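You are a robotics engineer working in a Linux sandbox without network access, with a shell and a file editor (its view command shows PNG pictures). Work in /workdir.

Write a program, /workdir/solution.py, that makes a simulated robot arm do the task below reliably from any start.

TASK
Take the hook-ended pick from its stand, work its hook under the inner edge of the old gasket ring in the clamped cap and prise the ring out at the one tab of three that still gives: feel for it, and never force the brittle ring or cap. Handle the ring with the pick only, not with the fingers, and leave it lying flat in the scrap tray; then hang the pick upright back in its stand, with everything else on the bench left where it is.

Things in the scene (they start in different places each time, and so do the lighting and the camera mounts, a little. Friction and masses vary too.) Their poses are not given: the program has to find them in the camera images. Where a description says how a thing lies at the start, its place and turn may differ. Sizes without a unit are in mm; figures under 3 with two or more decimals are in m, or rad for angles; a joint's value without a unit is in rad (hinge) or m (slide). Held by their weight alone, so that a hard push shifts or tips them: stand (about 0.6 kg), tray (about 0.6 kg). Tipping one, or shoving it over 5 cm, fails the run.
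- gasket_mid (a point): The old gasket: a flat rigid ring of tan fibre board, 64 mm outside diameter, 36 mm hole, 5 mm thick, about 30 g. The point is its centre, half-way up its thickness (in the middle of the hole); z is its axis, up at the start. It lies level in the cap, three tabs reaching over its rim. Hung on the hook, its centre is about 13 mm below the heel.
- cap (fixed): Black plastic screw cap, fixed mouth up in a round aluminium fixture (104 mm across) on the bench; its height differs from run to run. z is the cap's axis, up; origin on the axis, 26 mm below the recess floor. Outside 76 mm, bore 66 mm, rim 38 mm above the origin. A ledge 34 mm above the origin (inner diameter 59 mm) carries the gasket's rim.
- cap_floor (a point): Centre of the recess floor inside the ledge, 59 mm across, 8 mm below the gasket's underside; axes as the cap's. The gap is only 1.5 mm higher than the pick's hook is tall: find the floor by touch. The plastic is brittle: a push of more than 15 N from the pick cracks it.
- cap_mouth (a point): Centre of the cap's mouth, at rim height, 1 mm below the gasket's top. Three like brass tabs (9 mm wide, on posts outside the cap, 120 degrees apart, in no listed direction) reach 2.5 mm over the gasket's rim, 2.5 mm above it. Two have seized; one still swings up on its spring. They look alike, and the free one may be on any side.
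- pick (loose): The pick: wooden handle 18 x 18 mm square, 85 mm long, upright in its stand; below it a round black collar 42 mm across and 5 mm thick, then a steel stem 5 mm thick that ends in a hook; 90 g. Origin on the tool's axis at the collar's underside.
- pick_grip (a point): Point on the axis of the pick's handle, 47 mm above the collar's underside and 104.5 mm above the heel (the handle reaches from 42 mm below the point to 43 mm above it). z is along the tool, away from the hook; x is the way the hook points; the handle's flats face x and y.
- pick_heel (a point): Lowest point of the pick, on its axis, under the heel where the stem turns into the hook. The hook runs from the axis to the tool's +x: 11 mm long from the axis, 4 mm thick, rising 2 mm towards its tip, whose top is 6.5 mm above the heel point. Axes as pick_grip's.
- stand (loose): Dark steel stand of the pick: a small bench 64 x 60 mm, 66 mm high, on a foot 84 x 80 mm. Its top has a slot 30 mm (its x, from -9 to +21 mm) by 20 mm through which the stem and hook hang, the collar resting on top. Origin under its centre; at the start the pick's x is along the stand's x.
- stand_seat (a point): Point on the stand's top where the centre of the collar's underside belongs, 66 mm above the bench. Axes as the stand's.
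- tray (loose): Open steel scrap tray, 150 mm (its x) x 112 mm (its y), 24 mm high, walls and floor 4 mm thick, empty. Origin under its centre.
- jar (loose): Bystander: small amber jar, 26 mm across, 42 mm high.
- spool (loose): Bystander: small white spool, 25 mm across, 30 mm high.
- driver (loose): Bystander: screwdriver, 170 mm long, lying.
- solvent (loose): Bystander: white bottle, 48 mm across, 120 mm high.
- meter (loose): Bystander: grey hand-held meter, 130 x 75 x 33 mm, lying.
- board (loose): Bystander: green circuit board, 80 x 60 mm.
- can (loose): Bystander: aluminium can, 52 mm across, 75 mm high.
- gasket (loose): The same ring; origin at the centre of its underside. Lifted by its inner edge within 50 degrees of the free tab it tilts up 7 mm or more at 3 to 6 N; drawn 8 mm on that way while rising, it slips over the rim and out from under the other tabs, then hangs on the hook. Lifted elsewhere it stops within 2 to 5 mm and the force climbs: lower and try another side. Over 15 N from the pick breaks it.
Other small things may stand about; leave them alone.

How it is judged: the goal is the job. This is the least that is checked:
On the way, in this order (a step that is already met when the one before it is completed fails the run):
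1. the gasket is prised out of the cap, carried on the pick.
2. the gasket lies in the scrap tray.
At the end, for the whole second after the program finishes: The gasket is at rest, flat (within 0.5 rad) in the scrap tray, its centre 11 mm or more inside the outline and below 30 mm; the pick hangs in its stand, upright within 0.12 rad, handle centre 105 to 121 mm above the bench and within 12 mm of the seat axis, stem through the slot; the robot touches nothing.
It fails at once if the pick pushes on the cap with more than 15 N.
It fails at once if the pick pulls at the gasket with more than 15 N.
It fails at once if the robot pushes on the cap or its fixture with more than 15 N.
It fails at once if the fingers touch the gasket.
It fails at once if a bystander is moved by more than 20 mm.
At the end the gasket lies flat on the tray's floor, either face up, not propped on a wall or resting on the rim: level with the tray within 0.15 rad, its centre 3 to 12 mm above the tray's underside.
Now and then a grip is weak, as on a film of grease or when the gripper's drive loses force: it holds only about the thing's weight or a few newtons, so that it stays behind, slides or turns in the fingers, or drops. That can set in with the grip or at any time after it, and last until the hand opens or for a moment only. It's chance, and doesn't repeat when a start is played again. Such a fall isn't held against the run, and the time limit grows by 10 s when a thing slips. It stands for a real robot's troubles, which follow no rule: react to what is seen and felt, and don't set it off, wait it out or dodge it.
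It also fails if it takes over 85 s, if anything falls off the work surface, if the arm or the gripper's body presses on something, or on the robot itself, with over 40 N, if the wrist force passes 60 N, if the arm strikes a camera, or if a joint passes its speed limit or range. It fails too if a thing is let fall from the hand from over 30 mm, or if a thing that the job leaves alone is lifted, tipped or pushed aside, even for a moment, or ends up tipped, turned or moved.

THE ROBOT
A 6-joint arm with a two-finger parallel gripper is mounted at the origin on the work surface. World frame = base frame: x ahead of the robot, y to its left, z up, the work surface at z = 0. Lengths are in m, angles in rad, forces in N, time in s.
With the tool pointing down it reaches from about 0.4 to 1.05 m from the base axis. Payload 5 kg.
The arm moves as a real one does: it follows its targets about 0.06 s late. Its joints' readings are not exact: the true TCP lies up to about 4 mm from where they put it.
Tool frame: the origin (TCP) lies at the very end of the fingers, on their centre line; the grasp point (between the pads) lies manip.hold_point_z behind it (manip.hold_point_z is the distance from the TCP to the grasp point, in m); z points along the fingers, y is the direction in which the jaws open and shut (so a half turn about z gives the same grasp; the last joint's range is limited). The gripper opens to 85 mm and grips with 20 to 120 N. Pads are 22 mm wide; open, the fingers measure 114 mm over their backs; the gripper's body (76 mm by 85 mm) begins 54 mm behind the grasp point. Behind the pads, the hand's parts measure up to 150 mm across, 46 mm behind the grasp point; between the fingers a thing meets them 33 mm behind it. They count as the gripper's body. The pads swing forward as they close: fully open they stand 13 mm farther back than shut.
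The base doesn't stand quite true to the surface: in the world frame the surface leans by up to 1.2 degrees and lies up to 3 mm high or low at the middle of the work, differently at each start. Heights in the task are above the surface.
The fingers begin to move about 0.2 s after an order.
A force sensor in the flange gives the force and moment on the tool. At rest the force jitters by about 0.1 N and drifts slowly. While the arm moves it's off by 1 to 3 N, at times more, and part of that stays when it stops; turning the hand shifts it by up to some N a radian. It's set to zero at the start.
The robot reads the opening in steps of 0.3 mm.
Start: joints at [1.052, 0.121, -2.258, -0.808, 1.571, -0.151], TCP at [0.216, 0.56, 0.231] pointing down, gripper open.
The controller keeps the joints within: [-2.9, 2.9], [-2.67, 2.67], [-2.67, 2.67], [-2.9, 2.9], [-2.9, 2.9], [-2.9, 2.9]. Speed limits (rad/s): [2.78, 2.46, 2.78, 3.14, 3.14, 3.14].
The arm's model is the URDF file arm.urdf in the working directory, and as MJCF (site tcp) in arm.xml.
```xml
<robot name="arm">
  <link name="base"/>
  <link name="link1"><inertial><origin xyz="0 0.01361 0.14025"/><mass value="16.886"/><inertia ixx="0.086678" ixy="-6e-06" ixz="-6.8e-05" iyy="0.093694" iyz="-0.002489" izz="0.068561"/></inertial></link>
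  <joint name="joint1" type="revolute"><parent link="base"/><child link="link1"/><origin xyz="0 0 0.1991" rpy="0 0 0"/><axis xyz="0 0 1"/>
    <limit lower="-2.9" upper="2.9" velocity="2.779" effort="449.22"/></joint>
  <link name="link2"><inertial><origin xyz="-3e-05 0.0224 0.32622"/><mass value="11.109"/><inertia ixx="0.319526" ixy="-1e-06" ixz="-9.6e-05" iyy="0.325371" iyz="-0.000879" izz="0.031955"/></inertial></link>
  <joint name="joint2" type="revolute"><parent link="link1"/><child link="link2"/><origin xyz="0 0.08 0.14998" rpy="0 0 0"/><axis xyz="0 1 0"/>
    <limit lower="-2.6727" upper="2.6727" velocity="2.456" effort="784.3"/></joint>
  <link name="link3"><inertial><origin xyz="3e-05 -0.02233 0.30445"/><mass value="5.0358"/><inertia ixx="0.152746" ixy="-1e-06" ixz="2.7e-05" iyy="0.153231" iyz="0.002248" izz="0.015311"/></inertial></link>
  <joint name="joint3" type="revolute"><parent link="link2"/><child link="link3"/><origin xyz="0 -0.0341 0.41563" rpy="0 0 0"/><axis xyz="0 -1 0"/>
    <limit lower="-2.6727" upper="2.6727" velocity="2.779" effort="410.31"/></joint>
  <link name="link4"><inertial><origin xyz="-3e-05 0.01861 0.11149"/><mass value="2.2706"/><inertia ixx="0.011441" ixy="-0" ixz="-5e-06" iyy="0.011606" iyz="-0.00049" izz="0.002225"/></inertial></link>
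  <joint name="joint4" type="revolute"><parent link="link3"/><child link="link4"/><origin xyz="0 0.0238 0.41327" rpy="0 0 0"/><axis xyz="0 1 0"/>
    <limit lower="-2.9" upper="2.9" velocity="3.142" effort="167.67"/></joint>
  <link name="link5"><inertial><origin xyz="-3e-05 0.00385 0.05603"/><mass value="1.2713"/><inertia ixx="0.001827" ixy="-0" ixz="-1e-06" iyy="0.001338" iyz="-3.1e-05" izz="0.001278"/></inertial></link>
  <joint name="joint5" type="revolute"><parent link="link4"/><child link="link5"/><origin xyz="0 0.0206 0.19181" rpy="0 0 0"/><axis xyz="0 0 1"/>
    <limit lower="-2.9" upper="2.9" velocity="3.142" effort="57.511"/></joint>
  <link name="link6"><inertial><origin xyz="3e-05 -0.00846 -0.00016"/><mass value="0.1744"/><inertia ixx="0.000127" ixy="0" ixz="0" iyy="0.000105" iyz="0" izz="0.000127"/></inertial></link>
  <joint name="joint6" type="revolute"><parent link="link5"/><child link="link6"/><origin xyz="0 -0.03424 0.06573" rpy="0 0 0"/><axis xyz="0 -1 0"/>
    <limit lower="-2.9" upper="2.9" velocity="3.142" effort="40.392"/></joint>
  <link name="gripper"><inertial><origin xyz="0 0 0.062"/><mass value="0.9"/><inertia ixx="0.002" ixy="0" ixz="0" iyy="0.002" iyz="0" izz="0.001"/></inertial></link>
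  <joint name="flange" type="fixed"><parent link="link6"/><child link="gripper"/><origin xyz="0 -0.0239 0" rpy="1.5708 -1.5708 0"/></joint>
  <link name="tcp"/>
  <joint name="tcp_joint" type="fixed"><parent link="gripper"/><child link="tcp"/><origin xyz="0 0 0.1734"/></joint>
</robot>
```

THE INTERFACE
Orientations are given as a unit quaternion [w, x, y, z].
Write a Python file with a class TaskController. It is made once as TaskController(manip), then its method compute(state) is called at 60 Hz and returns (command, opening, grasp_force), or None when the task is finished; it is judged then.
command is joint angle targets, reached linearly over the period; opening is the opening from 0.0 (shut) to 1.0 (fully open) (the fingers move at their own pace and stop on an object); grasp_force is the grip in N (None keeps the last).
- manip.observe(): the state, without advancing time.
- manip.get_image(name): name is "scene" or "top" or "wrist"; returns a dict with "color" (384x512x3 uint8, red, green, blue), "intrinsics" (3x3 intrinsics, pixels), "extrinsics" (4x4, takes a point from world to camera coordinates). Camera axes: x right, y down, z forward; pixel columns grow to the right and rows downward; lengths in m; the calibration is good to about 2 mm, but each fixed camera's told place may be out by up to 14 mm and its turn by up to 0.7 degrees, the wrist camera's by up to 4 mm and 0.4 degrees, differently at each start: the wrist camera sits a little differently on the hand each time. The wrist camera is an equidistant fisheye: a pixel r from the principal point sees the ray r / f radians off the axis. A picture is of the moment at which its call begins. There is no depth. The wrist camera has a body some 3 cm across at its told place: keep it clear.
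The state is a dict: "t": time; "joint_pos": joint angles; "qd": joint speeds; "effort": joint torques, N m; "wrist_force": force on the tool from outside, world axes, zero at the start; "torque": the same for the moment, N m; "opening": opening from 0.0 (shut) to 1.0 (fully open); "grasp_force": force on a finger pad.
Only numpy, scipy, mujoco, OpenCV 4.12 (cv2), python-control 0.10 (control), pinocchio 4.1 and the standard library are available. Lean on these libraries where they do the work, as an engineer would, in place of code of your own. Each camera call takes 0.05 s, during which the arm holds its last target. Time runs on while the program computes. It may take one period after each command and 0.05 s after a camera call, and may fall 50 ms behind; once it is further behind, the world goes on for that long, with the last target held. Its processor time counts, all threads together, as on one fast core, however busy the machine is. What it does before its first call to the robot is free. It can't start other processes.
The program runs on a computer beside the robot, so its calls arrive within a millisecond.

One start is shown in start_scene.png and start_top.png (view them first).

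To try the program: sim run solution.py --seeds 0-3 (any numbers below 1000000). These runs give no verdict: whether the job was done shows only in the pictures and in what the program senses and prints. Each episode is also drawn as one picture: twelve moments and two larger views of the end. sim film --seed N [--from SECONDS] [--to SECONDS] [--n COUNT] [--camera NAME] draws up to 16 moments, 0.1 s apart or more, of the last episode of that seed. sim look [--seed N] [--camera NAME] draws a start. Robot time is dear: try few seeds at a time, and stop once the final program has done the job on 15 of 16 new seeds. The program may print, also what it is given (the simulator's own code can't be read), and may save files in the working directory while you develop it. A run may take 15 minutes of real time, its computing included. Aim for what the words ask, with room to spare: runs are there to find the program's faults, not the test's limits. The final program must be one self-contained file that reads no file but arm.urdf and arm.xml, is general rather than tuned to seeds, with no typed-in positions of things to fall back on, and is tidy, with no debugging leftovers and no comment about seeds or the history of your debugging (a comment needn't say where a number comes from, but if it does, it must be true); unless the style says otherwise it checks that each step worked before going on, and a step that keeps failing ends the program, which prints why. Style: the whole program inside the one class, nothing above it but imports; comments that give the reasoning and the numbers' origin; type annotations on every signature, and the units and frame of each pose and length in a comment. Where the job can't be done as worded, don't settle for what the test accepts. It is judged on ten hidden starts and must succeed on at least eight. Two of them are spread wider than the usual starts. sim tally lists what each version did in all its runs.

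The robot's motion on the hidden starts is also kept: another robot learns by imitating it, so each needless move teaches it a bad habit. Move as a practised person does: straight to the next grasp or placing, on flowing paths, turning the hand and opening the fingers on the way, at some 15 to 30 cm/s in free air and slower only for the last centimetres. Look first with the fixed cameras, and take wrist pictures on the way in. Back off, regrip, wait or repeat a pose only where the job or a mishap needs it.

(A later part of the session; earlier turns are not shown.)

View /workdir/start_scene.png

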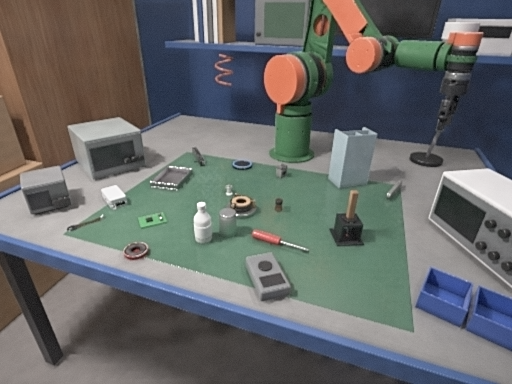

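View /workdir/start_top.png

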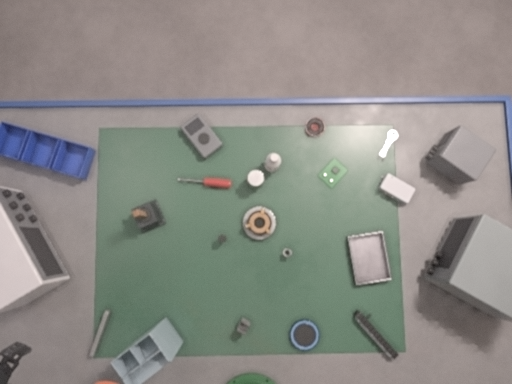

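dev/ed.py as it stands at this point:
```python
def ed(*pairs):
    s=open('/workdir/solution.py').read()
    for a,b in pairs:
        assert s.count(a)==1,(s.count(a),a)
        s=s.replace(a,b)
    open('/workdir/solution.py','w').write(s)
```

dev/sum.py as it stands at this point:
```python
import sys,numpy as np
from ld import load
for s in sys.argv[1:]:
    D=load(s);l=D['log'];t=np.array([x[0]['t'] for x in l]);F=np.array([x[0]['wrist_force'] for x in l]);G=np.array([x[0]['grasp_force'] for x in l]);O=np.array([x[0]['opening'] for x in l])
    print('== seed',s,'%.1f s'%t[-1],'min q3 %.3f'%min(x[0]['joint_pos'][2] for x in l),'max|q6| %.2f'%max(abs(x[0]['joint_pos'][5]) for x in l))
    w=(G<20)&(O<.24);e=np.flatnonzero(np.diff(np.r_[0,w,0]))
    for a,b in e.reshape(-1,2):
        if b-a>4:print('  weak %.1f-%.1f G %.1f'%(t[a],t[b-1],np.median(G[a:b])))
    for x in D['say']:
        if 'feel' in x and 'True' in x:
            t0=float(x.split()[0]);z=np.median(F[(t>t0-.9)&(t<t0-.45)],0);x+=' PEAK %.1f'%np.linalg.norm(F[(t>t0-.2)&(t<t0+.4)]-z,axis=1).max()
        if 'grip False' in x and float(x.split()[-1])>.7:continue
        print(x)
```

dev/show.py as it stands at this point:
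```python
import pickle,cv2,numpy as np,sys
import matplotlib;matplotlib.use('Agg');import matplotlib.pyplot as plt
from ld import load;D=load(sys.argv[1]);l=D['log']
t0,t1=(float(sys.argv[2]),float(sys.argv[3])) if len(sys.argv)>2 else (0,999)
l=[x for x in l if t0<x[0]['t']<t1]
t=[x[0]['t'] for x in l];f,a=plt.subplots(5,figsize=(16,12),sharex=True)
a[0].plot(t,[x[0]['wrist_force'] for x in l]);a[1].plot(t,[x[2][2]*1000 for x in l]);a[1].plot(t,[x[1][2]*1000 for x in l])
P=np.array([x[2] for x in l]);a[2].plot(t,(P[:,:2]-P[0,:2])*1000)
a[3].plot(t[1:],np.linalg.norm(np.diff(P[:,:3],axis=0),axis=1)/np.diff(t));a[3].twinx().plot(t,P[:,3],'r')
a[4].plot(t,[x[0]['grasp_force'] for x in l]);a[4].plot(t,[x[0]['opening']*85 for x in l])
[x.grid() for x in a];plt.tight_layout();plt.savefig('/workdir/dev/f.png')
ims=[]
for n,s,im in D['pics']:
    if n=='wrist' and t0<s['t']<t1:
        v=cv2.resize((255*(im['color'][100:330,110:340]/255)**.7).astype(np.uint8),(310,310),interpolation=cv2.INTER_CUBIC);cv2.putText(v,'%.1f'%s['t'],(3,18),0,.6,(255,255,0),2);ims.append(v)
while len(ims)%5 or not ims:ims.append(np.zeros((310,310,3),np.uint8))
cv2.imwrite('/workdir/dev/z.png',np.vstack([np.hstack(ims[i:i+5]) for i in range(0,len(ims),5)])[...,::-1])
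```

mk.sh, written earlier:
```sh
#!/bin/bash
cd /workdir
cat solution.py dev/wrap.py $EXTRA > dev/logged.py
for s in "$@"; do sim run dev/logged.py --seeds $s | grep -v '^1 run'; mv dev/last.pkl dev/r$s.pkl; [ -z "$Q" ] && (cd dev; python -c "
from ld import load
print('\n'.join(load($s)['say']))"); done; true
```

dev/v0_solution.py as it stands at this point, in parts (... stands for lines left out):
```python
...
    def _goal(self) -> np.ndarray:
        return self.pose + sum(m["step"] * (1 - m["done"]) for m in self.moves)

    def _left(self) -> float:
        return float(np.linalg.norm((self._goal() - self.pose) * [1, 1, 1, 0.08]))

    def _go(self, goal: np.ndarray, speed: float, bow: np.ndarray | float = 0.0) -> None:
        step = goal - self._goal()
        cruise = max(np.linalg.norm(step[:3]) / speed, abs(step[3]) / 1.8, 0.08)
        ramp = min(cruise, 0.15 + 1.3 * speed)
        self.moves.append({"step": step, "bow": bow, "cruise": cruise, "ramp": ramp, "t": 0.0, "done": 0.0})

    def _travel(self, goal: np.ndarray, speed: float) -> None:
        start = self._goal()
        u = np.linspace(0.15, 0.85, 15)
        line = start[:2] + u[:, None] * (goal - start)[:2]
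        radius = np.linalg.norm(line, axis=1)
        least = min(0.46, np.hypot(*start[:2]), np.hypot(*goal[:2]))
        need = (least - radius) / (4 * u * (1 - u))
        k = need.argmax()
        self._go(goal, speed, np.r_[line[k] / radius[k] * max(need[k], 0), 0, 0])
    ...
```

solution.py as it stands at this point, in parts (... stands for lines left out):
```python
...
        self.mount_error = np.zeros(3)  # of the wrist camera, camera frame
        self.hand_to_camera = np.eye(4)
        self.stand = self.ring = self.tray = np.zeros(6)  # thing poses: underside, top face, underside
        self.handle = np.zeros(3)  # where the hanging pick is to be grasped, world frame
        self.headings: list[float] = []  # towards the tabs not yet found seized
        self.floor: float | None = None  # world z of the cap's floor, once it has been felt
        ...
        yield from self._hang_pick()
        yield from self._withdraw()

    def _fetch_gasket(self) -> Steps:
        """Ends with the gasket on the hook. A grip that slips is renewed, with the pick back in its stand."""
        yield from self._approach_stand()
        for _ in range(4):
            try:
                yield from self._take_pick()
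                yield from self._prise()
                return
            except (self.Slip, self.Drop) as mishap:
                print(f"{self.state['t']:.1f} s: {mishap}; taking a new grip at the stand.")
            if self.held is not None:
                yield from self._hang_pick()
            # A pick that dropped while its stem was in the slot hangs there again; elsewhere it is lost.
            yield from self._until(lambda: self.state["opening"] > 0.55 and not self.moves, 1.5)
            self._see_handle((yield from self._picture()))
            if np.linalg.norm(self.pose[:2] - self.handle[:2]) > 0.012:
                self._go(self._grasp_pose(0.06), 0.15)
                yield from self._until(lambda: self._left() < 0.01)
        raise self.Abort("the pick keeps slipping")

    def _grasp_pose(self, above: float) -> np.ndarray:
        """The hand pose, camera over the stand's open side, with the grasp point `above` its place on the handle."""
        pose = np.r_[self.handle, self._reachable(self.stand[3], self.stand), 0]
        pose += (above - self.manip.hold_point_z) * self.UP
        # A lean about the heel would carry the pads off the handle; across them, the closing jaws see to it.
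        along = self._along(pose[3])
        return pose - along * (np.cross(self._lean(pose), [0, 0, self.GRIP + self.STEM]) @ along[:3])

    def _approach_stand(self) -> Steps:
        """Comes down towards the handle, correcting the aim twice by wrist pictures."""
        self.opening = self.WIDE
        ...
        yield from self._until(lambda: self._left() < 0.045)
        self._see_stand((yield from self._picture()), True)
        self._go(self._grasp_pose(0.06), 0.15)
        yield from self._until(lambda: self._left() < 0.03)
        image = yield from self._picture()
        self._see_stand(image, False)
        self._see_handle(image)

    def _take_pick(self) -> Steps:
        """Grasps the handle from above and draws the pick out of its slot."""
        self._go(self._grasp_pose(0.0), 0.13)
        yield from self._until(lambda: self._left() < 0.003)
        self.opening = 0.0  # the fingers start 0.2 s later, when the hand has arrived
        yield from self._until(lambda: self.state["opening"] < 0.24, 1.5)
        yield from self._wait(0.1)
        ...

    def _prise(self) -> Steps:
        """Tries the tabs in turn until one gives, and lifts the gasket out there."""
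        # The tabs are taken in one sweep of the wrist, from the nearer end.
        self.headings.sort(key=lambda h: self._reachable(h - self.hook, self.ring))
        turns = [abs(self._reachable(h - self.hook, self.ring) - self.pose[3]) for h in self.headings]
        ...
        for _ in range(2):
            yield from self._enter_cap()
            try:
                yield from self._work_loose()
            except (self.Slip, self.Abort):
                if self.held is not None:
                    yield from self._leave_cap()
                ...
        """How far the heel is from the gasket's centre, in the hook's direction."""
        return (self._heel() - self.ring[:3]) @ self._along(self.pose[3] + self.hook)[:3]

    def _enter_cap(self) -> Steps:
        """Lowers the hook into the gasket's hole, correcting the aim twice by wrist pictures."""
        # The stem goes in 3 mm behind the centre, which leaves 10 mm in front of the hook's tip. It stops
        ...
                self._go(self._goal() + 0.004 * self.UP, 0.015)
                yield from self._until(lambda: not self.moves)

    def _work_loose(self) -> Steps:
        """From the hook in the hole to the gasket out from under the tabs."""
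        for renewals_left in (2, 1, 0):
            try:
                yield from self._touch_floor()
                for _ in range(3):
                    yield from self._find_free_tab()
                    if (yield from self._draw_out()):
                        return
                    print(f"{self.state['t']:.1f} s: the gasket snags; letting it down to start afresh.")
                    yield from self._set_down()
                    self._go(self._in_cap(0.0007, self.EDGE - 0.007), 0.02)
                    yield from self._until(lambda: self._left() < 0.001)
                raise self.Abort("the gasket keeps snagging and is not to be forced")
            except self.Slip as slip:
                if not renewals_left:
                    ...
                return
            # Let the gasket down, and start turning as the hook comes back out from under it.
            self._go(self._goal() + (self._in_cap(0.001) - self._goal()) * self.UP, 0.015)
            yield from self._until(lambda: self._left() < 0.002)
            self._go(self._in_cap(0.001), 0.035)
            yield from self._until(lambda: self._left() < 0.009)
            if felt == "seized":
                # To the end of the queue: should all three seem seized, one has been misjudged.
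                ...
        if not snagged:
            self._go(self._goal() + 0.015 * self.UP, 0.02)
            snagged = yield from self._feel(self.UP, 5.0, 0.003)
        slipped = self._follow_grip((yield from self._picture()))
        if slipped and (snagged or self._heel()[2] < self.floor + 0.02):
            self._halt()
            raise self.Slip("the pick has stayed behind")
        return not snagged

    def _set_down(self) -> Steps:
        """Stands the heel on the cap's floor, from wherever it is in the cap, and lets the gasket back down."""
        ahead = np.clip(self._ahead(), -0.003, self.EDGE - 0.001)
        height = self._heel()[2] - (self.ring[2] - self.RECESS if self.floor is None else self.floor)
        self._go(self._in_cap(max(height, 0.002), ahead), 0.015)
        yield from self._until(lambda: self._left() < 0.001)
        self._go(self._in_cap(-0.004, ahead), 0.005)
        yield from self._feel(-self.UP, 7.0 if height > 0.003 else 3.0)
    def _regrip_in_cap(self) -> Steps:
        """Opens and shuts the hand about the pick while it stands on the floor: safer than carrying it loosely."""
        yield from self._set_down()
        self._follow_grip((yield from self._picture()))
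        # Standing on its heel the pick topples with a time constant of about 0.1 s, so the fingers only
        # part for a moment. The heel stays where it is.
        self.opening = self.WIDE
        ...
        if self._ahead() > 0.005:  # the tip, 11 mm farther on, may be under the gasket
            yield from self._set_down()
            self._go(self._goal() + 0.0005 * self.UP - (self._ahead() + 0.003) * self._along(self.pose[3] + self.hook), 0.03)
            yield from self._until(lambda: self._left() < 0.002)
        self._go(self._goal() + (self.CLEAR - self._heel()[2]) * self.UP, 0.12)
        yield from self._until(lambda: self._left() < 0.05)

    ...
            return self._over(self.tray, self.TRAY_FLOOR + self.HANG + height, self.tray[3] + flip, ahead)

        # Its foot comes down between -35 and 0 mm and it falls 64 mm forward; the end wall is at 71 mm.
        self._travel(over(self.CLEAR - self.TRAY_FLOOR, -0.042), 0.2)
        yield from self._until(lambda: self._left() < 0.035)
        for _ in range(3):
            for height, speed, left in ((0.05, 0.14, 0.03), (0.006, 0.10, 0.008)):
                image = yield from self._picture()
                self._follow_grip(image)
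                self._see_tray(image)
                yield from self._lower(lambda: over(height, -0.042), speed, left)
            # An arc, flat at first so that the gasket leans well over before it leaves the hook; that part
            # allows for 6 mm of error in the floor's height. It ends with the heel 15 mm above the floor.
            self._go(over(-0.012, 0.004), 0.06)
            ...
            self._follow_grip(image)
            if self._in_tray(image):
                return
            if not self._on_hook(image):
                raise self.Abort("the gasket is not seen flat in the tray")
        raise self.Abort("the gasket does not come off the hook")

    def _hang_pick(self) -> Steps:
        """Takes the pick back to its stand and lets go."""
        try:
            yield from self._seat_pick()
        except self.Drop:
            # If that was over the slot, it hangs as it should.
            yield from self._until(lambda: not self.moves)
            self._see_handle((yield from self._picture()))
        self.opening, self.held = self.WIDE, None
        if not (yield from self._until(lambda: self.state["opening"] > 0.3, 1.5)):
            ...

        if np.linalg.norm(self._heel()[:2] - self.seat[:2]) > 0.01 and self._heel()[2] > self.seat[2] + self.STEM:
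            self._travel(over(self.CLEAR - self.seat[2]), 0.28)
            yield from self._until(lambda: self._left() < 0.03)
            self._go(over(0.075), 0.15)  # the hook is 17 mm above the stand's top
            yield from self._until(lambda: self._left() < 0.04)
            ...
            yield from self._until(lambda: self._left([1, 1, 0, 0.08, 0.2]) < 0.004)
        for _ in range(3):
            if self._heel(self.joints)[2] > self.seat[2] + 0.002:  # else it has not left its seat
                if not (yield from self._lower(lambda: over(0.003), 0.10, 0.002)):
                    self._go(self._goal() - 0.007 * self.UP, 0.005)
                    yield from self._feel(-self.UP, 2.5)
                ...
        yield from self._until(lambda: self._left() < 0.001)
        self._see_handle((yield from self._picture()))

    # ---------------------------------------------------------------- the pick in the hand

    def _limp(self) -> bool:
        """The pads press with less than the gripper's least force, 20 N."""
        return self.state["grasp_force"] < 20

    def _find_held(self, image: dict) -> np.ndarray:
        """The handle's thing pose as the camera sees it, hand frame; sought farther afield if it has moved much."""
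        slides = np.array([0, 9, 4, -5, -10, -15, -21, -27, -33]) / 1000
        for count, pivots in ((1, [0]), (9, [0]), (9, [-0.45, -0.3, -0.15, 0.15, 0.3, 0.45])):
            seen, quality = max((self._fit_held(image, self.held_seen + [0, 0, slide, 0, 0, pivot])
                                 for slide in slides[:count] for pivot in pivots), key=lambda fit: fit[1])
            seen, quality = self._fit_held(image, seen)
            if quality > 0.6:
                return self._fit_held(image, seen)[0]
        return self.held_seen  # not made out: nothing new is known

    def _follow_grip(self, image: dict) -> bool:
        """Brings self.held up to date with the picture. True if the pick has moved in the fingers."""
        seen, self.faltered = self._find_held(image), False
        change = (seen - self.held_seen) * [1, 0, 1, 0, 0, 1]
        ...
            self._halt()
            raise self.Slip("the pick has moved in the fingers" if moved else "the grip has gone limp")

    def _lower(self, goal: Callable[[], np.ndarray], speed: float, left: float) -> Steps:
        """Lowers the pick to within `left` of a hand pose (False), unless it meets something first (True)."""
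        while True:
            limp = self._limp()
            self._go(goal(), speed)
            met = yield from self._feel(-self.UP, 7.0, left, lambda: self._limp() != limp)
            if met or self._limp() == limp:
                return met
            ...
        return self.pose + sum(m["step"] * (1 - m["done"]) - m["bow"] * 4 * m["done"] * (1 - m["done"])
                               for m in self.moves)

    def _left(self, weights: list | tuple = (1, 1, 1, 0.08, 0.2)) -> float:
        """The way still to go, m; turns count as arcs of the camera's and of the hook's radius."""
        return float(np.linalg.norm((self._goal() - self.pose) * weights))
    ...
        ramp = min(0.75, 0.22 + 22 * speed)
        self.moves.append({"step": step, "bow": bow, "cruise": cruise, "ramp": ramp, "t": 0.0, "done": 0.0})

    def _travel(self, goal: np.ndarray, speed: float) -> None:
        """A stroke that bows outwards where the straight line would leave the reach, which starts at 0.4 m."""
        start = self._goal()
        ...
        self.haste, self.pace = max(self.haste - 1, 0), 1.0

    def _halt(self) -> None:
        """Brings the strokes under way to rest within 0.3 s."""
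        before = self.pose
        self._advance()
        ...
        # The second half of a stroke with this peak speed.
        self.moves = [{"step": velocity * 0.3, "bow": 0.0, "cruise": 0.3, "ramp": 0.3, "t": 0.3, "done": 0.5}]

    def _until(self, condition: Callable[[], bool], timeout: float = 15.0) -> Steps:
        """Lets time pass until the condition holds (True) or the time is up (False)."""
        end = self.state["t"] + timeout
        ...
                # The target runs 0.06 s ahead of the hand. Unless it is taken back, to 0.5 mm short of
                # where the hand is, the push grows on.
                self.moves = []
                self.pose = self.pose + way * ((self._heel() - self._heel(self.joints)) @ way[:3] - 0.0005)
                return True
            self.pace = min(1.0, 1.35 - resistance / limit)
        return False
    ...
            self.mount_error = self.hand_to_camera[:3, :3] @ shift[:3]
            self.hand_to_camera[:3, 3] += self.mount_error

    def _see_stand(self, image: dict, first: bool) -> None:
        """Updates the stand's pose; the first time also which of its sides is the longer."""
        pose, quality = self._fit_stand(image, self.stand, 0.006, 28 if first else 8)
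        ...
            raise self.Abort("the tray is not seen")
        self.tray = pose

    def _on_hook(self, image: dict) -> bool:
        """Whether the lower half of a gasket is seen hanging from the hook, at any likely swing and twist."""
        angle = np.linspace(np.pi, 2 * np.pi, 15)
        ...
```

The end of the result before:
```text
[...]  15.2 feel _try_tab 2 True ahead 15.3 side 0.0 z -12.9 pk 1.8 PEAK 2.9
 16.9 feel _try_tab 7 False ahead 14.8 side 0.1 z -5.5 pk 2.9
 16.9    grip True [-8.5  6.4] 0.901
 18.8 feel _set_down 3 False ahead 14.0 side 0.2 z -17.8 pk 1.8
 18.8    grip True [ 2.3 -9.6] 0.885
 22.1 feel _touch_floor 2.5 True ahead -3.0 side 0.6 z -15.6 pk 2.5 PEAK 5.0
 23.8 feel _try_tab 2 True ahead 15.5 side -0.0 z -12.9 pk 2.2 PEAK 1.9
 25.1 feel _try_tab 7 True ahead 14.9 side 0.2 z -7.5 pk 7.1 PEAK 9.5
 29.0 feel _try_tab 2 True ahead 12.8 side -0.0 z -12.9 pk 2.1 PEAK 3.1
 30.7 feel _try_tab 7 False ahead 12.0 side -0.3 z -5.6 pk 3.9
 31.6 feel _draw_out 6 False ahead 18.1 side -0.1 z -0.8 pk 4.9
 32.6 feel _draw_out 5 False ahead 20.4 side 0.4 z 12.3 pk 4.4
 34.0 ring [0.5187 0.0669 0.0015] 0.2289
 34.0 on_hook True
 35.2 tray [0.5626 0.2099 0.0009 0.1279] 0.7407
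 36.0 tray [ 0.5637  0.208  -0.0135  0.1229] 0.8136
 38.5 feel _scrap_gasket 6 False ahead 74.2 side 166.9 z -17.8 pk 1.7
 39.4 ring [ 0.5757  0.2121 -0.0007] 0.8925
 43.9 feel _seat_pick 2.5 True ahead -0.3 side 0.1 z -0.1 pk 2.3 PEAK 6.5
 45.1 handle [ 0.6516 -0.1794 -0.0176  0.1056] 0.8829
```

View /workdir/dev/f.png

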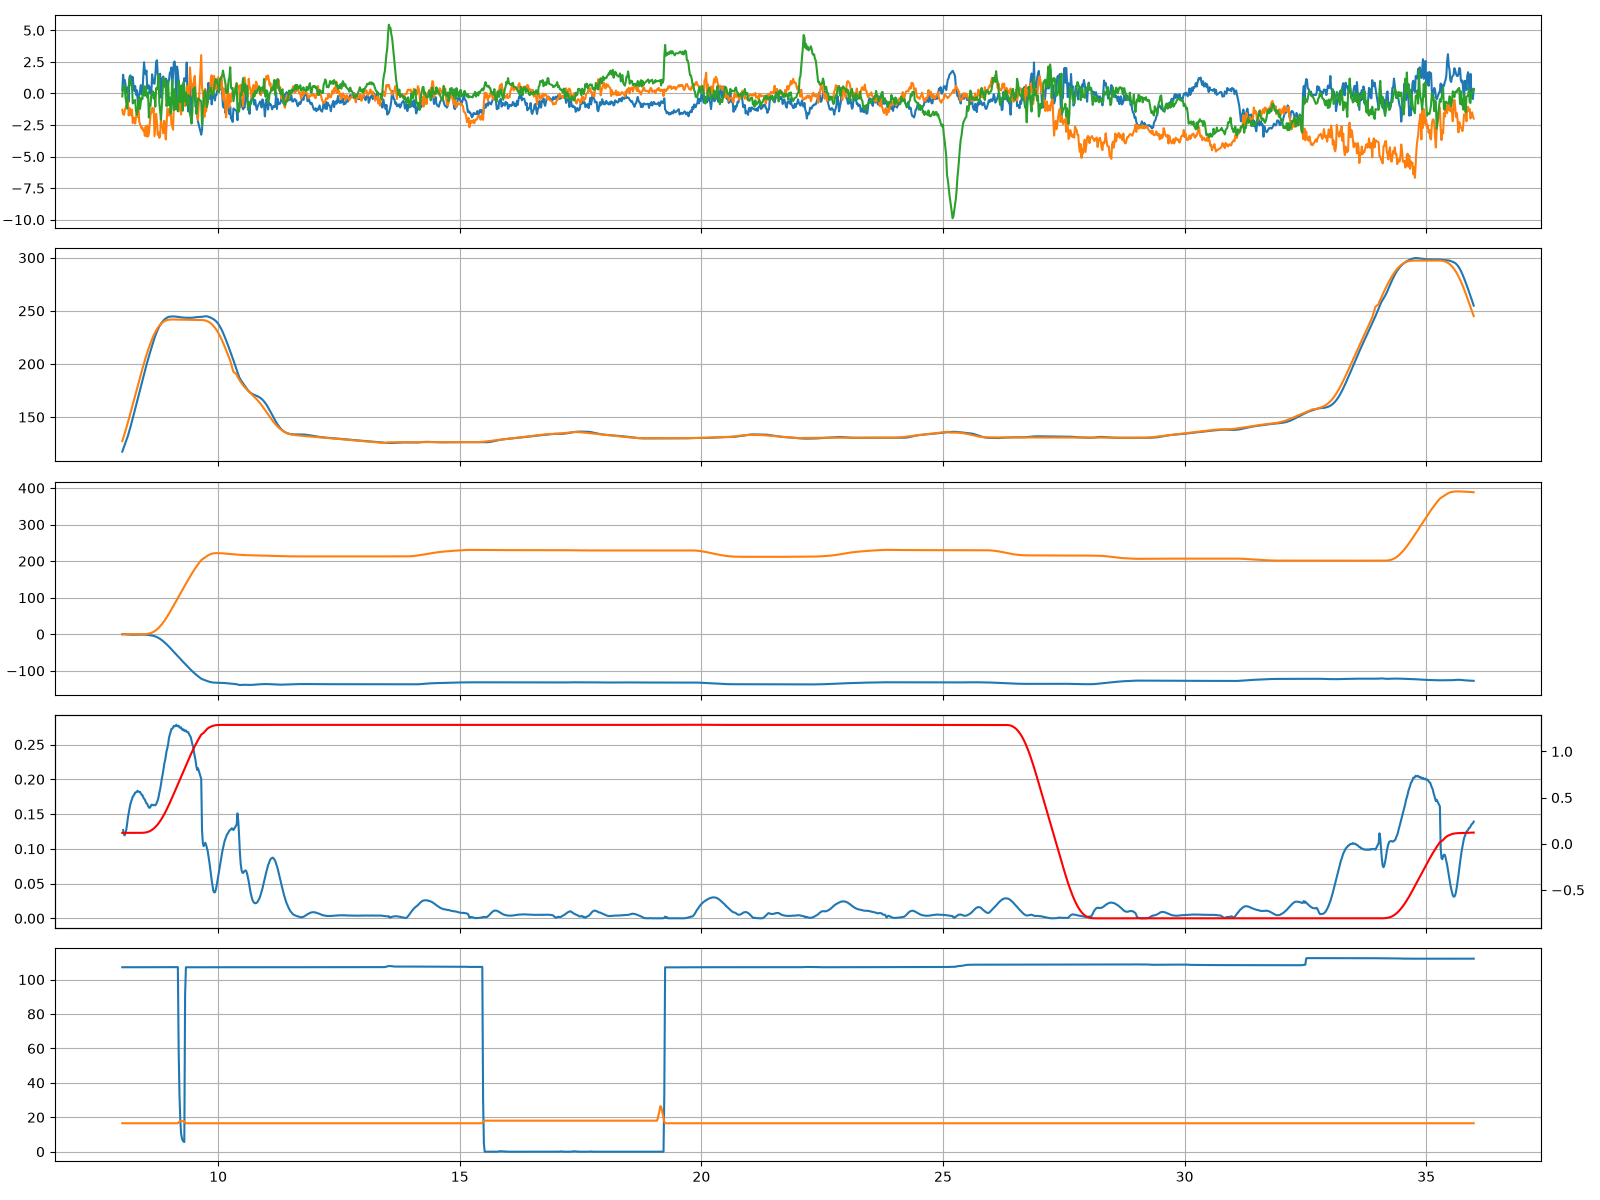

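```bash
cd /workdir; cp solution.py dev/v3_solution.py; python - <<'E'
import sys;sys.path.insert(0,'dev')
from ed import ed
s=open('solution.py').read()
def between(a,b): return s[s.index(a):s.index(b)]
ed((between('    def _fetch_gasket(','    def _grasp_pose('),'''    def _fetch_gasket(self) -> Steps:
        """Ends with the gasket on the hook. A grip that fails is renewed, with the pick back in its stand."""
        self.opening = self.WIDE
        self._travel(self._grasp_pose(0.115), 0.29)  # the fingertips pass 70 mm above the handle
        yield from self._come_down("pick in its stand", self._see_stand, lambda: self._grasp_pose(0.0), 0.08, 0.003)
        for _ in range(4):
            try:
                yield from self._take_pick()
                yield from self._prise()
                return
            except (self.Slip, self.Drop) as mishap:
                print(f"{self.state['t']:.1f} s: {mishap}; taking a new grip at the stand.")
            if self.held is not None:
                yield from self._hang_pick()
            # A pick that dropped while its stem was in the slot hangs there again; elsewhere it is lost.
            yield from self._until(lambda: self.state["opening"] > 0.55 and not self.moves, 1.5)
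            yield from self._check_hanging()
            if np.linalg.norm(self.pose[:2] - self.handle[:2]) > 0.012:
                self._go(self._grasp_pose(0.06), 0.15)
                yield from self._until(lambda: self._left() < 0.01)
            self._go(self._grasp_pose(0.0), 0.12)
            yield from self._until(lambda: self._left() < 0.003)
        raise self.Abort("the pick keeps slipping")

'''),
(between('    def _approach_stand(','        self.opening = 0.0  # the fingers start'),'''    def _take_pick(self) -> Steps:
        """Closes the fingers on the handle and draws the pick out of its slot."""
'''),
(between('        # The tabs are taken in one sweep','            try:\n                yield from self._work_loose'),'''        if not self.hook_known:
            # The tabs are taken in one sweep of the wrist, from the nearer end.
            self.headings.sort(key=lambda heading: self._reachable(heading - self.hook, self.ring))
            turns = [abs(self._reachable(h - self.hook, self.ring) - self.pose[3]) for h in self.headings]
            if turns[-1] < turns[0]:
                self.headings.reverse()
        self._travel(self._over(self.ring, self.CLEAR - self.ring[2], self.headings[0]), 0.27)
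        for _ in range(2):
            # The stem goes in 3 mm behind the centre, which leaves 10 mm in front of the hook's tip. It slows
            # to a creep 7 mm above the floor, whose height the pictures give to about 3 mm.
            if (yield from self._come_down("gasket", self._see_ring, lambda: self._in_cap(0.007, -0.003), 0.06, 0.003)):
                self._go(self._goal() + 0.004 * self.UP, 0.015)
                yield from self._until(lambda: not self.moves)
'''),
(between('    def _enter_cap(','    def _work_loose('),''),
('''            yield from self._until(lambda: self._left() < 0.002)
            self._go(self._in_cap(0.001), 0.035)
''','''            yield from self._until(lambda: self._left() < 0.002 or self.faltered)
            if self.faltered:  # the pick may have dropped to the floor ahead of the hand
                self._halt()
                raise self.Slip("the grip has faltered")
            self._go(self._in_cap(0.001), 0.035)
'''),
('''        ahead = np.clip(self._ahead(), -0.003, self.EDGE - 0.001)
''','''        self._follow_grip((yield from self._picture()))
        ahead = np.clip(self._ahead(), -0.003, self.EDGE - 0.001)
'''),
(between('            for height, speed, left in ((0.05','            # An arc, flat'),'''            yield from self._come_down("tray", self._see_tray, lambda: over(0.006, -0.042), 0.065, 0.012)
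'''),
('''            if not self._on_hook(image):
                raise self.Abort("the gasket is not seen flat in the tray")
''','''            if not self._on_hook(image):
                yield from self._until(lambda: not self.moves)  # it may still have been rocking
                if self._in_tray((yield from self._picture())):
                    return
                raise self.Abort("the gasket is not seen flat in the tray")
'''),
('''        self._travel(over(self.CLEAR - self.TRAY_FLOOR, -0.042), 0.2)
        yield from self._until(lambda: self._left() < 0.035)
''','''        self._travel(over(self.CLEAR - self.TRAY_FLOOR, -0.042), 0.2)
'''),
('''            self._see_handle((yield from self._picture()))
        self.opening, self.held''','''            yield from self._check_hanging()
        self.opening, self.held'''),
(between('''            yield from self._until(lambda: self._left() < 0.03)
            self._go(over(0.075)''','''        for _ in range(3):
            if self._heel(self.joints)'''),'''            yield from self._until(lambda: self._left() < 0.06)
            if self._follow_grip((yield from self._picture())):
                self._go(over(self.CLEAR - self.seat[2]), 0.1)
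                yield from self._until(lambda: self._left() < 0.02)
'''),
('lambda: over(0.003), 0.10, 0.002)','lambda: over(0.003), 0.002)'),
(between('''        yield from self._until(lambda: self._left() < 0.001)
        self._see_handle''','    # ---------------------------------------------------------------- the pick in'),'''        yield from self._until(lambda: self._left() < 0.0005)
        yield from self._check_hanging()

    def _check_hanging(self) -> Steps:
        """Sees that the pick hangs in its stand, and notes where if it has been set down off its old place."""
        handle = self._find_handle((yield from self._picture()))
        if handle is None:
            raise self.Abort("the pick is not seen upright in its stand")
        if np.linalg.norm(handle - self.handle) > 0.003:
            self.handle = handle

    def _come_down(self, name: str, see: Callable[[dict, bool], bool], goal: Callable[[], np.ndarray],
                   second: float, left: float) -> Steps:
        """Curves from a travel stroke down onto a thing, amending the aim by two wrist pictures on the way.

        see(image, still) updates what the hand pose goal() rests on, and tells whether it could. The second
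        picture is taken `second` short of the goal. Returns as _lower does, `left` short of it.
        """
        yield from self._until(lambda: self._left() < 0.06)
        if not see((yield from self._picture()), False):
            yield from self._until(lambda: not self.moves)  # blurred, perhaps
            if not see((yield from self._picture()), True):
                raise self.Abort(f"the wrist camera does not find the {name}")
        self._go(self._goal() + (goal() - self._goal()) * (1 - self.UP), 0.1, ramp=0.5)
        yield from self._until(lambda: abs(self._goal()[3] - self.pose[3]) < 0.7)
        if (yield from self._lower(goal, second)):
            return True
        see((yield from self._picture()), False)
        self._go(goal(), 0.05, ramp=0.4)
        return (yield from self._lower(goal, left))

'''),
('''    def _lower(self, goal: Callable[[], np.ndarray], speed: float, left: float) -> Steps:
        """Lowers the pick to''','''    def _lower(self, goal: Callable[[], np.ndarray], left: float) -> Steps:
        """Lowers the hand to'''),
('''            self._go(goal(), speed)
            met = yield from self._feel(-self.UP, 7.0,''','''            self._go(goal(), 0.14)
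            met = yield from self._feel(-self.UP, 9.0,'''),
(between('    def _find_held(','    def _follow_grip('),'''    def _find_held(self, image: dict) -> np.ndarray:
        """The handle's thing pose as the camera sees it, hand frame; sought farther afield if it has moved much."""
        slides = np.arange(-32, 11, 4) / 1000
        # A handle matched all round scores 0.8 or more, one matched at one end only about 0.7.
        for shifts, pivots, enough in (([0], [0], 0.78), (slides, [0], 0.7), (slides[::2], np.linspace(-0.5, 0.5, 8), 0.55)):
            seen = max((self._fit_held(image, self.held_seen + [0, 0, shift, 0, 0, pivot])
                        for shift in shifts for pivot in pivots), key=lambda fit: fit[1])[0]
            seen, quality = self._fit_held(image, seen)
            if quality > enough:
                return seen
        return self.held_seen  # not made out: nothing new is known

'''),
(between('    def _left(','    def _travel('),'''    def _left(self) -> float:
        """The way still to go, m; turns count as arcs of the camera's and of the heel's radius."""
        return float(np.linalg.norm((self._goal() - self.pose) * [1, 1, 1, 0.08, 0.11]))

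    def _go(self, goal: np.ndarray, speed: float, bow: np.ndarray | float = 0.0, ramp: float = 0.75) -> None:
        """Adds a stroke to a hand pose. Begun before the last has ended, it rounds the corner between them.

        The shoulder's servo rings at 1.6 Hz (measured); ramps of 0.75 s keep its overshoot near 0.5 mm.
        Slow or small strokes hardly excite it and get shorter ones.
        """
        step = goal - self._goal()
        cruise = max(np.linalg.norm(step[:3]) / speed, abs(step[3]) / 1.8, abs(step[4]) / 0.8, self.PERIOD)
        self.moves.append({"step": step, "bow": bow, "cruise": cruise, "ramp": min(ramp, 0.22 + 22 * speed),
                           "t": 0.0, "done": 0.0})

'''),
(between('''        """Brings the strokes under way''','    def _until('),'''        """Brings the strokes under way to rest, within 0.3 s from travel speed and sooner from less."""
        before, self.haste = self.pose, 0
        self._advance()
        velocity, self.pose = (self.pose - before) / self.PERIOD, before
        time = 0.06 + min(0.24, 1.5 * np.linalg.norm(velocity[:3]))
        # The second half of a stroke with this peak speed.
        self.moves = [{"step": velocity * time, "bow": 0.0, "cruise": time, "ramp": time, "t": time, "done": 0.5}]

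'''),
('''                self.pose = self.pose + way * ((self._heel() - self._heel(self.joints)) @ way[:3] - 0.0005)
''','''                lag = self._hand(self.joints)[0] - self._hand(self.state["joint_pos"])[0]
                self.pose = self.pose - way * (lag @ way[:3] + 0.0005)
'''),
(between('    def _see_stand(','    def _on_hook('),'''    def _see_stand(self, image: dict, still: bool) -> bool:
        """Updates the poses of the stand and the handle; the first time also which of its sides is the longer."""
        pose = self._fit_stand(image, self.stand, 0.006, 10 if self.stand_seen else 36)[0]
        guesses = [pose] if self.stand_seen else [np.r_[pose[:3], pose[3] - k * np.sign(pose[3]) * np.pi / 2, 0, 0]
                                                  for k in (0, 1)]
        fits = sorted((self._fit_stand(image, guess, 0.006, 0) for guess in guesses), key=lambda fit: -fit[1])
        pose, quality = fits[0]
        if quality < 0.45 or not (still or self.stand_seen or quality > fits[1][1] + 0.08):
            return False
        # What the top camera was out by here, it is out by for the cap and the tray too.
        error = (pose - self.stand) * [1, 1, 0, 0, 0, 0]
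        self.stand, self.ring, self.tray, self.stand_seen = pose, self.ring + error, self.tray + error, True
        handle = self._find_handle(image)
        self.handle = self._place(pose, [0, 0, self.SEAT + self.GRIP]) if handle is None else handle
        return True

    def _find_handle(self, image: dict) -> np.ndarray | None:
        """Where the hanging pick is to be grasped, world frame: it need not be dead over the seat."""
        pose, quality = self._fit(image, [(self.TAN, self._handle(image, self.stand))], self.stand,
                                  [0.005, 0.005, 5e-4, 0.02, 0.003, 0.003], 16)
        return self._place(pose, [0, 0, self.SEAT + self.GRIP]) if quality > 0.4 else None

    def _see_ring(self, image: dict, still: bool) -> bool:
        """Checks the grip and updates the gasket's pose. A blurred picture has to match well to be believed."""
        self._check_grip(image, True)
        pose, quality = self._fit_ring(image, self.ring)
        if quality < (0.35 if still else 0.5):
            return False
        self.ring = pose
        return True

    def _see_tray(self, image: dict, still: bool) -> bool:
        """Follows the grip and updates the tray's pose."""
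        self._follow_grip(image)
        pose, quality = self._fit_tray(image, self._fit_tray(image, self.tray, 0.008, 28)[0], 0.008, 0)
        if quality < (0.35 if still else 0.5):
            return False
        self.tray = pose
        return True

'''),
('''        self.handle = np.zeros(3)''','''        self.stand_seen = False  # by the wrist camera
        self.handle = np.zeros(3)'''),
)
E
Q=1 dev/mk.sh 16 17 18; python dev/sum.py 16 17 18;  python dev/show.py 17
```

View /workdir/dev/f.png

```text
seed 16: ran (36.07 s, 0.08 s of it while the program computed)
  peaks (forces smoothed over 0.04 s; joint_speed as a share of its limit): {'wrist_N': 8.29, 'joint_speed': 0.59}
seed 16 drawn, picture: /workdir/pics/film_39_16.png
seed 17: ran (37.87 s, 0.08 s of it while the program computed)
  peaks (forces smoothed over 0.04 s; joint_speed as a share of its limit): {'wrist_N': 9.52, 'joint_speed': 0.58}
  printed:
    14.3 s: the pick has moved in the fingers; taking a new grip in the cap.
seed 17 drawn, picture: /workdir/pics/film_40_17.png
seed 18: ran (40.02 s, 0.05 s of it while the program computed)
  peaks (forces smoothed over 0.04 s; joint_speed as a share of its limit): {'wrist_N': 9.61, 'joint_speed': 0.57}
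  printed:
    4.2 s: the grip has gone limp; taking a new grip at the stand.
seed 18 drawn, picture: /workdir/pics/film_41_18.png
== seed 16 34.7 s min q3 -2.597 max|q6| 1.31
  0.0 ring [ 0.5242 -0.0163  0.045 ] 0.6053
  0.0 tray [0.5791 0.2114 0.0001 0.053 ] 0.8698
  3.6 stand [ 0.4906 -0.3211 -0.0024 -0.0724 -0.0038  0.0055] 0.8334
  3.6 stand [ 0.4904 -0.3213 -0.0032 -0.0699 -0.0044  0.0052] 0.8436
  3.6 stand [ 0.4888 -0.3218 -0.0108  1.5308 -0.0014  0.002 ] 0.6758
  3.6 handle [ 0.4902 -0.3213 -0.0034 -0.0645] 0.7683
  4.4 stand [ 0.4905 -0.3207 -0.0019 -0.0658 -0.0052  0.0087] 0.8873
  4.4 stand [ 0.4906 -0.3208 -0.0014 -0.0677 -0.0052  0.0102] 0.8887
  4.4 handle [ 0.49   -0.3208 -0.0016 -0.0795] 0.8718
  7.8 ring [ 0.5317 -0.0082  0.0449] 0.3661
  8.4 ring [ 0.532  -0.0057  0.0352] 0.8191
  9.2 ring [ 0.532  -0.0056  0.0346] 0.7458
 11.3 feel _touch_floor 2.5 True ahead -2.9 side 0.1 z -11.7 pk 2.5 PEAK 4.8
 13.3 feel _try_tab 2 True ahead 18.1 side 0.0 z -11.0 pk 2.4 PEAK 4.0
 14.7 feel _try_tab 7 True ahead 17.6 side -0.3 z -5.9 pk 7.5 PEAK 7.3
 19.0 feel _try_tab 2 True ahead 17.2 side 0.0 z -11.1 pk 2.4 PEAK 3.3
 20.8 feel _try_tab 7 False ahead 16.4 side 0.4 z -3.8 pk 5.5
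 21.8 feel _draw_out 6 False ahead 22.5 side 0.1 z 1.0 pk 4.8
 22.7 feel _draw_out 5 False ahead 24.8 side -0.4 z 14.2 pk 4.3
 24.0 ring [0.5227 0.002  0.0615] 0.2214
 24.0 on_hook True
 25.2 tray [ 0.5867  0.2225 -0.009   0.0477] 0.8224
 26.1 tray [ 0.5861  0.2221 -0.0097  0.0489] 0.7851
 28.0 feel _scrap_gasket 6 False ahead 68.3 side 224.6 z -22.3 pk 2.5
 28.9 ring [ 0.5996  0.2258 -0.0007] 0.9622
 33.4 feel _seat_pick 2.5 True ahead -0.1 side 0.4 z 0.1 pk 1.8 PEAK 8.4
 34.7 handle [ 0.4897 -0.3203 -0.0016 -0.0772] 0.8875
== seed 17 36.5 s min q3 -2.643 max|q6| 1.30
  0.0 ring [ 0.4703 -0.0566  0.045 ] 0.5965
  0.0 tray [0.4395 0.1192 0.0001 0.0282] 0.9241
  3.5 stand [ 0.6316 -0.2651 -0.0056 -0.3044  0.0054  0.0043] 0.7891
  3.5 stand [ 0.6314 -0.2652 -0.0065 -0.3028  0.0059  0.0045] 0.7795
  3.5 stand [ 0.6324 -0.2669 -0.0116  1.276  -0.0087 -0.0023] 0.6106
  3.5 handle [ 0.631  -0.2654 -0.0066 -0.3038] 0.6483
  4.3 stand [ 0.6304 -0.2639 -0.0117 -0.3043  0.0133  0.005 ] 0.8165
  4.3 stand [ 0.6305 -0.2638 -0.0118 -0.3052  0.0153  0.0051] 0.8173
  4.3 handle [ 0.6297 -0.2633 -0.0121 -0.3151] 0.7497
  7.5 ring [ 0.4837 -0.0693  0.0421] 0.6558
  8.2 ring [ 0.4831 -0.0686  0.038 ] 0.7419
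 10.8 feel _touch_floor 2.5 True ahead -3.0 side 0.1 z -13.1 pk 2.5 PEAK 3.9
 12.6 feel _try_tab 2 True ahead 16.4 side 0.0 z -12.4 pk 2.0 PEAK 2.4
 14.3 feel _try_tab 7 False ahead 16.0 side -0.0 z -4.9 pk 4.2
 14.3    grip True [-2.4  4.3] 0.834
 16.4 feel _set_down 7 True ahead 14.5 side 0.2 z -13.8 pk 7.3 PEAK 9.6
 19.6 feel _touch_floor 2.5 True ahead -2.9 side 0.4 z -13.3 pk 2.5 PEAK 5.7
 21.4 feel _try_tab 2 True ahead 16.8 side -0.0 z -12.4 pk 2.2 PEAK 2.4
 23.1 feel _try_tab 7 False ahead 16.3 side 0.0 z -4.8 pk 4.7
 24.1 feel _draw_out 6 False ahead 22.1 side 0.0 z -0.2 pk 4.6
 25.1 feel _draw_out 5 False ahead 24.0 side 0.5 z 12.7 pk 4.6
 26.3 ring [ 0.4986 -0.0639  0.0475] 0.2116
 26.3 on_hook True
 27.5 tray [ 0.4525  0.1072 -0.0036  0.0153] 0.7121
 28.4 tray [ 0.4524  0.1073 -0.006   0.018 ] 0.8015
 30.3 feel _scrap_gasket 6 False ahead -23.6 side 176.6 z -21.7 pk 1.8
 31.2 ring [0.4683 0.1106 0.    ] 0.9603
 35.2 feel _seat_pick 2.5 True ahead -0.1 side 0.1 z 0.2 pk 2.6 PEAK 6.0
 36.5 handle [ 0.6291 -0.2641 -0.0122 -0.3183] 0.732
== seed 18 38.7 s min q3 -2.540 max|q6| 2.75
  weak 4.2-4.5 G 18.1
  0.0 ring [ 0.5652 -0.0413  0.045 ] 0.6065
  0.0 tray [ 0.4373 -0.3213 -0.0002  0.0636] 0.9336
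  2.0 stand [ 0.5221  0.1883 -0.0044  0.0889 -0.0034 -0.005 ] 0.8438
  2.0 stand [ 0.5218  0.1883 -0.0052  0.0852 -0.0026 -0.005 ] 0.8642
  2.0 stand [ 0.52    0.1873 -0.0103 -1.4319  0.0029 -0.0008] 0.6426
  2.0 handle [ 0.5214  0.1881 -0.0054  0.0849] 0.794
  2.8 stand [ 0.5208  0.1904 -0.0076  0.0904  0.0045 -0.0069] 0.8274
  2.8 stand [ 0.521   0.1906 -0.0074  0.0891  0.0068 -0.0076] 0.8398
  2.8 handle [ 0.5204  0.1908 -0.0076  0.0796] 0.7653
  4.7 handle [ 0.5213  0.1906 -0.0078  0.0885] 0.7423
  7.7 ring [ 0.5607 -0.0503  0.0378] 0.7421
  8.5 ring [ 0.5614 -0.0489  0.0344] 0.6965
 11.2 feel _touch_floor 2.5 True ahead -3.0 side 0.1 z -12.6 pk 2.4 PEAK 3.3
 12.5 feel _try_tab 2 True ahead 12.8 side -0.1 z -12.0 pk 2.2 PEAK 3.0
 13.8 feel _try_tab 7 True ahead 12.2 side -0.6 z -7.3 pk 8.1 PEAK 8.9
 17.4 feel _try_tab 2 True ahead 12.4 side 0.1 z -12.0 pk 2.0 PEAK 4.2
 18.7 feel _try_tab 7 True ahead 11.6 side 0.2 z -6.9 pk 7.8 PEAK 8.9
 22.4 feel _try_tab 2 True ahead 13.8 side -0.1 z -11.9 pk 2.0 PEAK 4.0
 24.2 feel _try_tab 7 False ahead 13.4 side 0.0 z -4.5 pk 4.6
 25.1 feel _draw_out 6 False ahead 18.8 side -0.1 z 0.5 pk 4.7
 26.1 feel _draw_out 5 False ahead 21.2 side 0.2 z 12.5 pk 5.3
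 27.4 ring [ 0.5414 -0.0598  0.0059] 0.2486
 27.4 on_hook True
 29.2 tray [ 0.4293 -0.3346 -0.0121  0.0593] 0.8255
 30.2 tray [ 0.4303 -0.3328 -0.0144  0.0685] 0.8824
 32.0 feel _scrap_gasket 6 False ahead -146.9 side -273.6 z -26.9 pk 2.0
 32.9 ring [ 0.448  -0.3344 -0.0051] 0.9607
 37.3 feel _seat_pick 2.5 True ahead -0.2 side 0.0 z 0.1 pk 2.1 PEAK 6.1
 38.7 handle [ 0.5218  0.1914 -0.0076  0.0806] 0.7922
```

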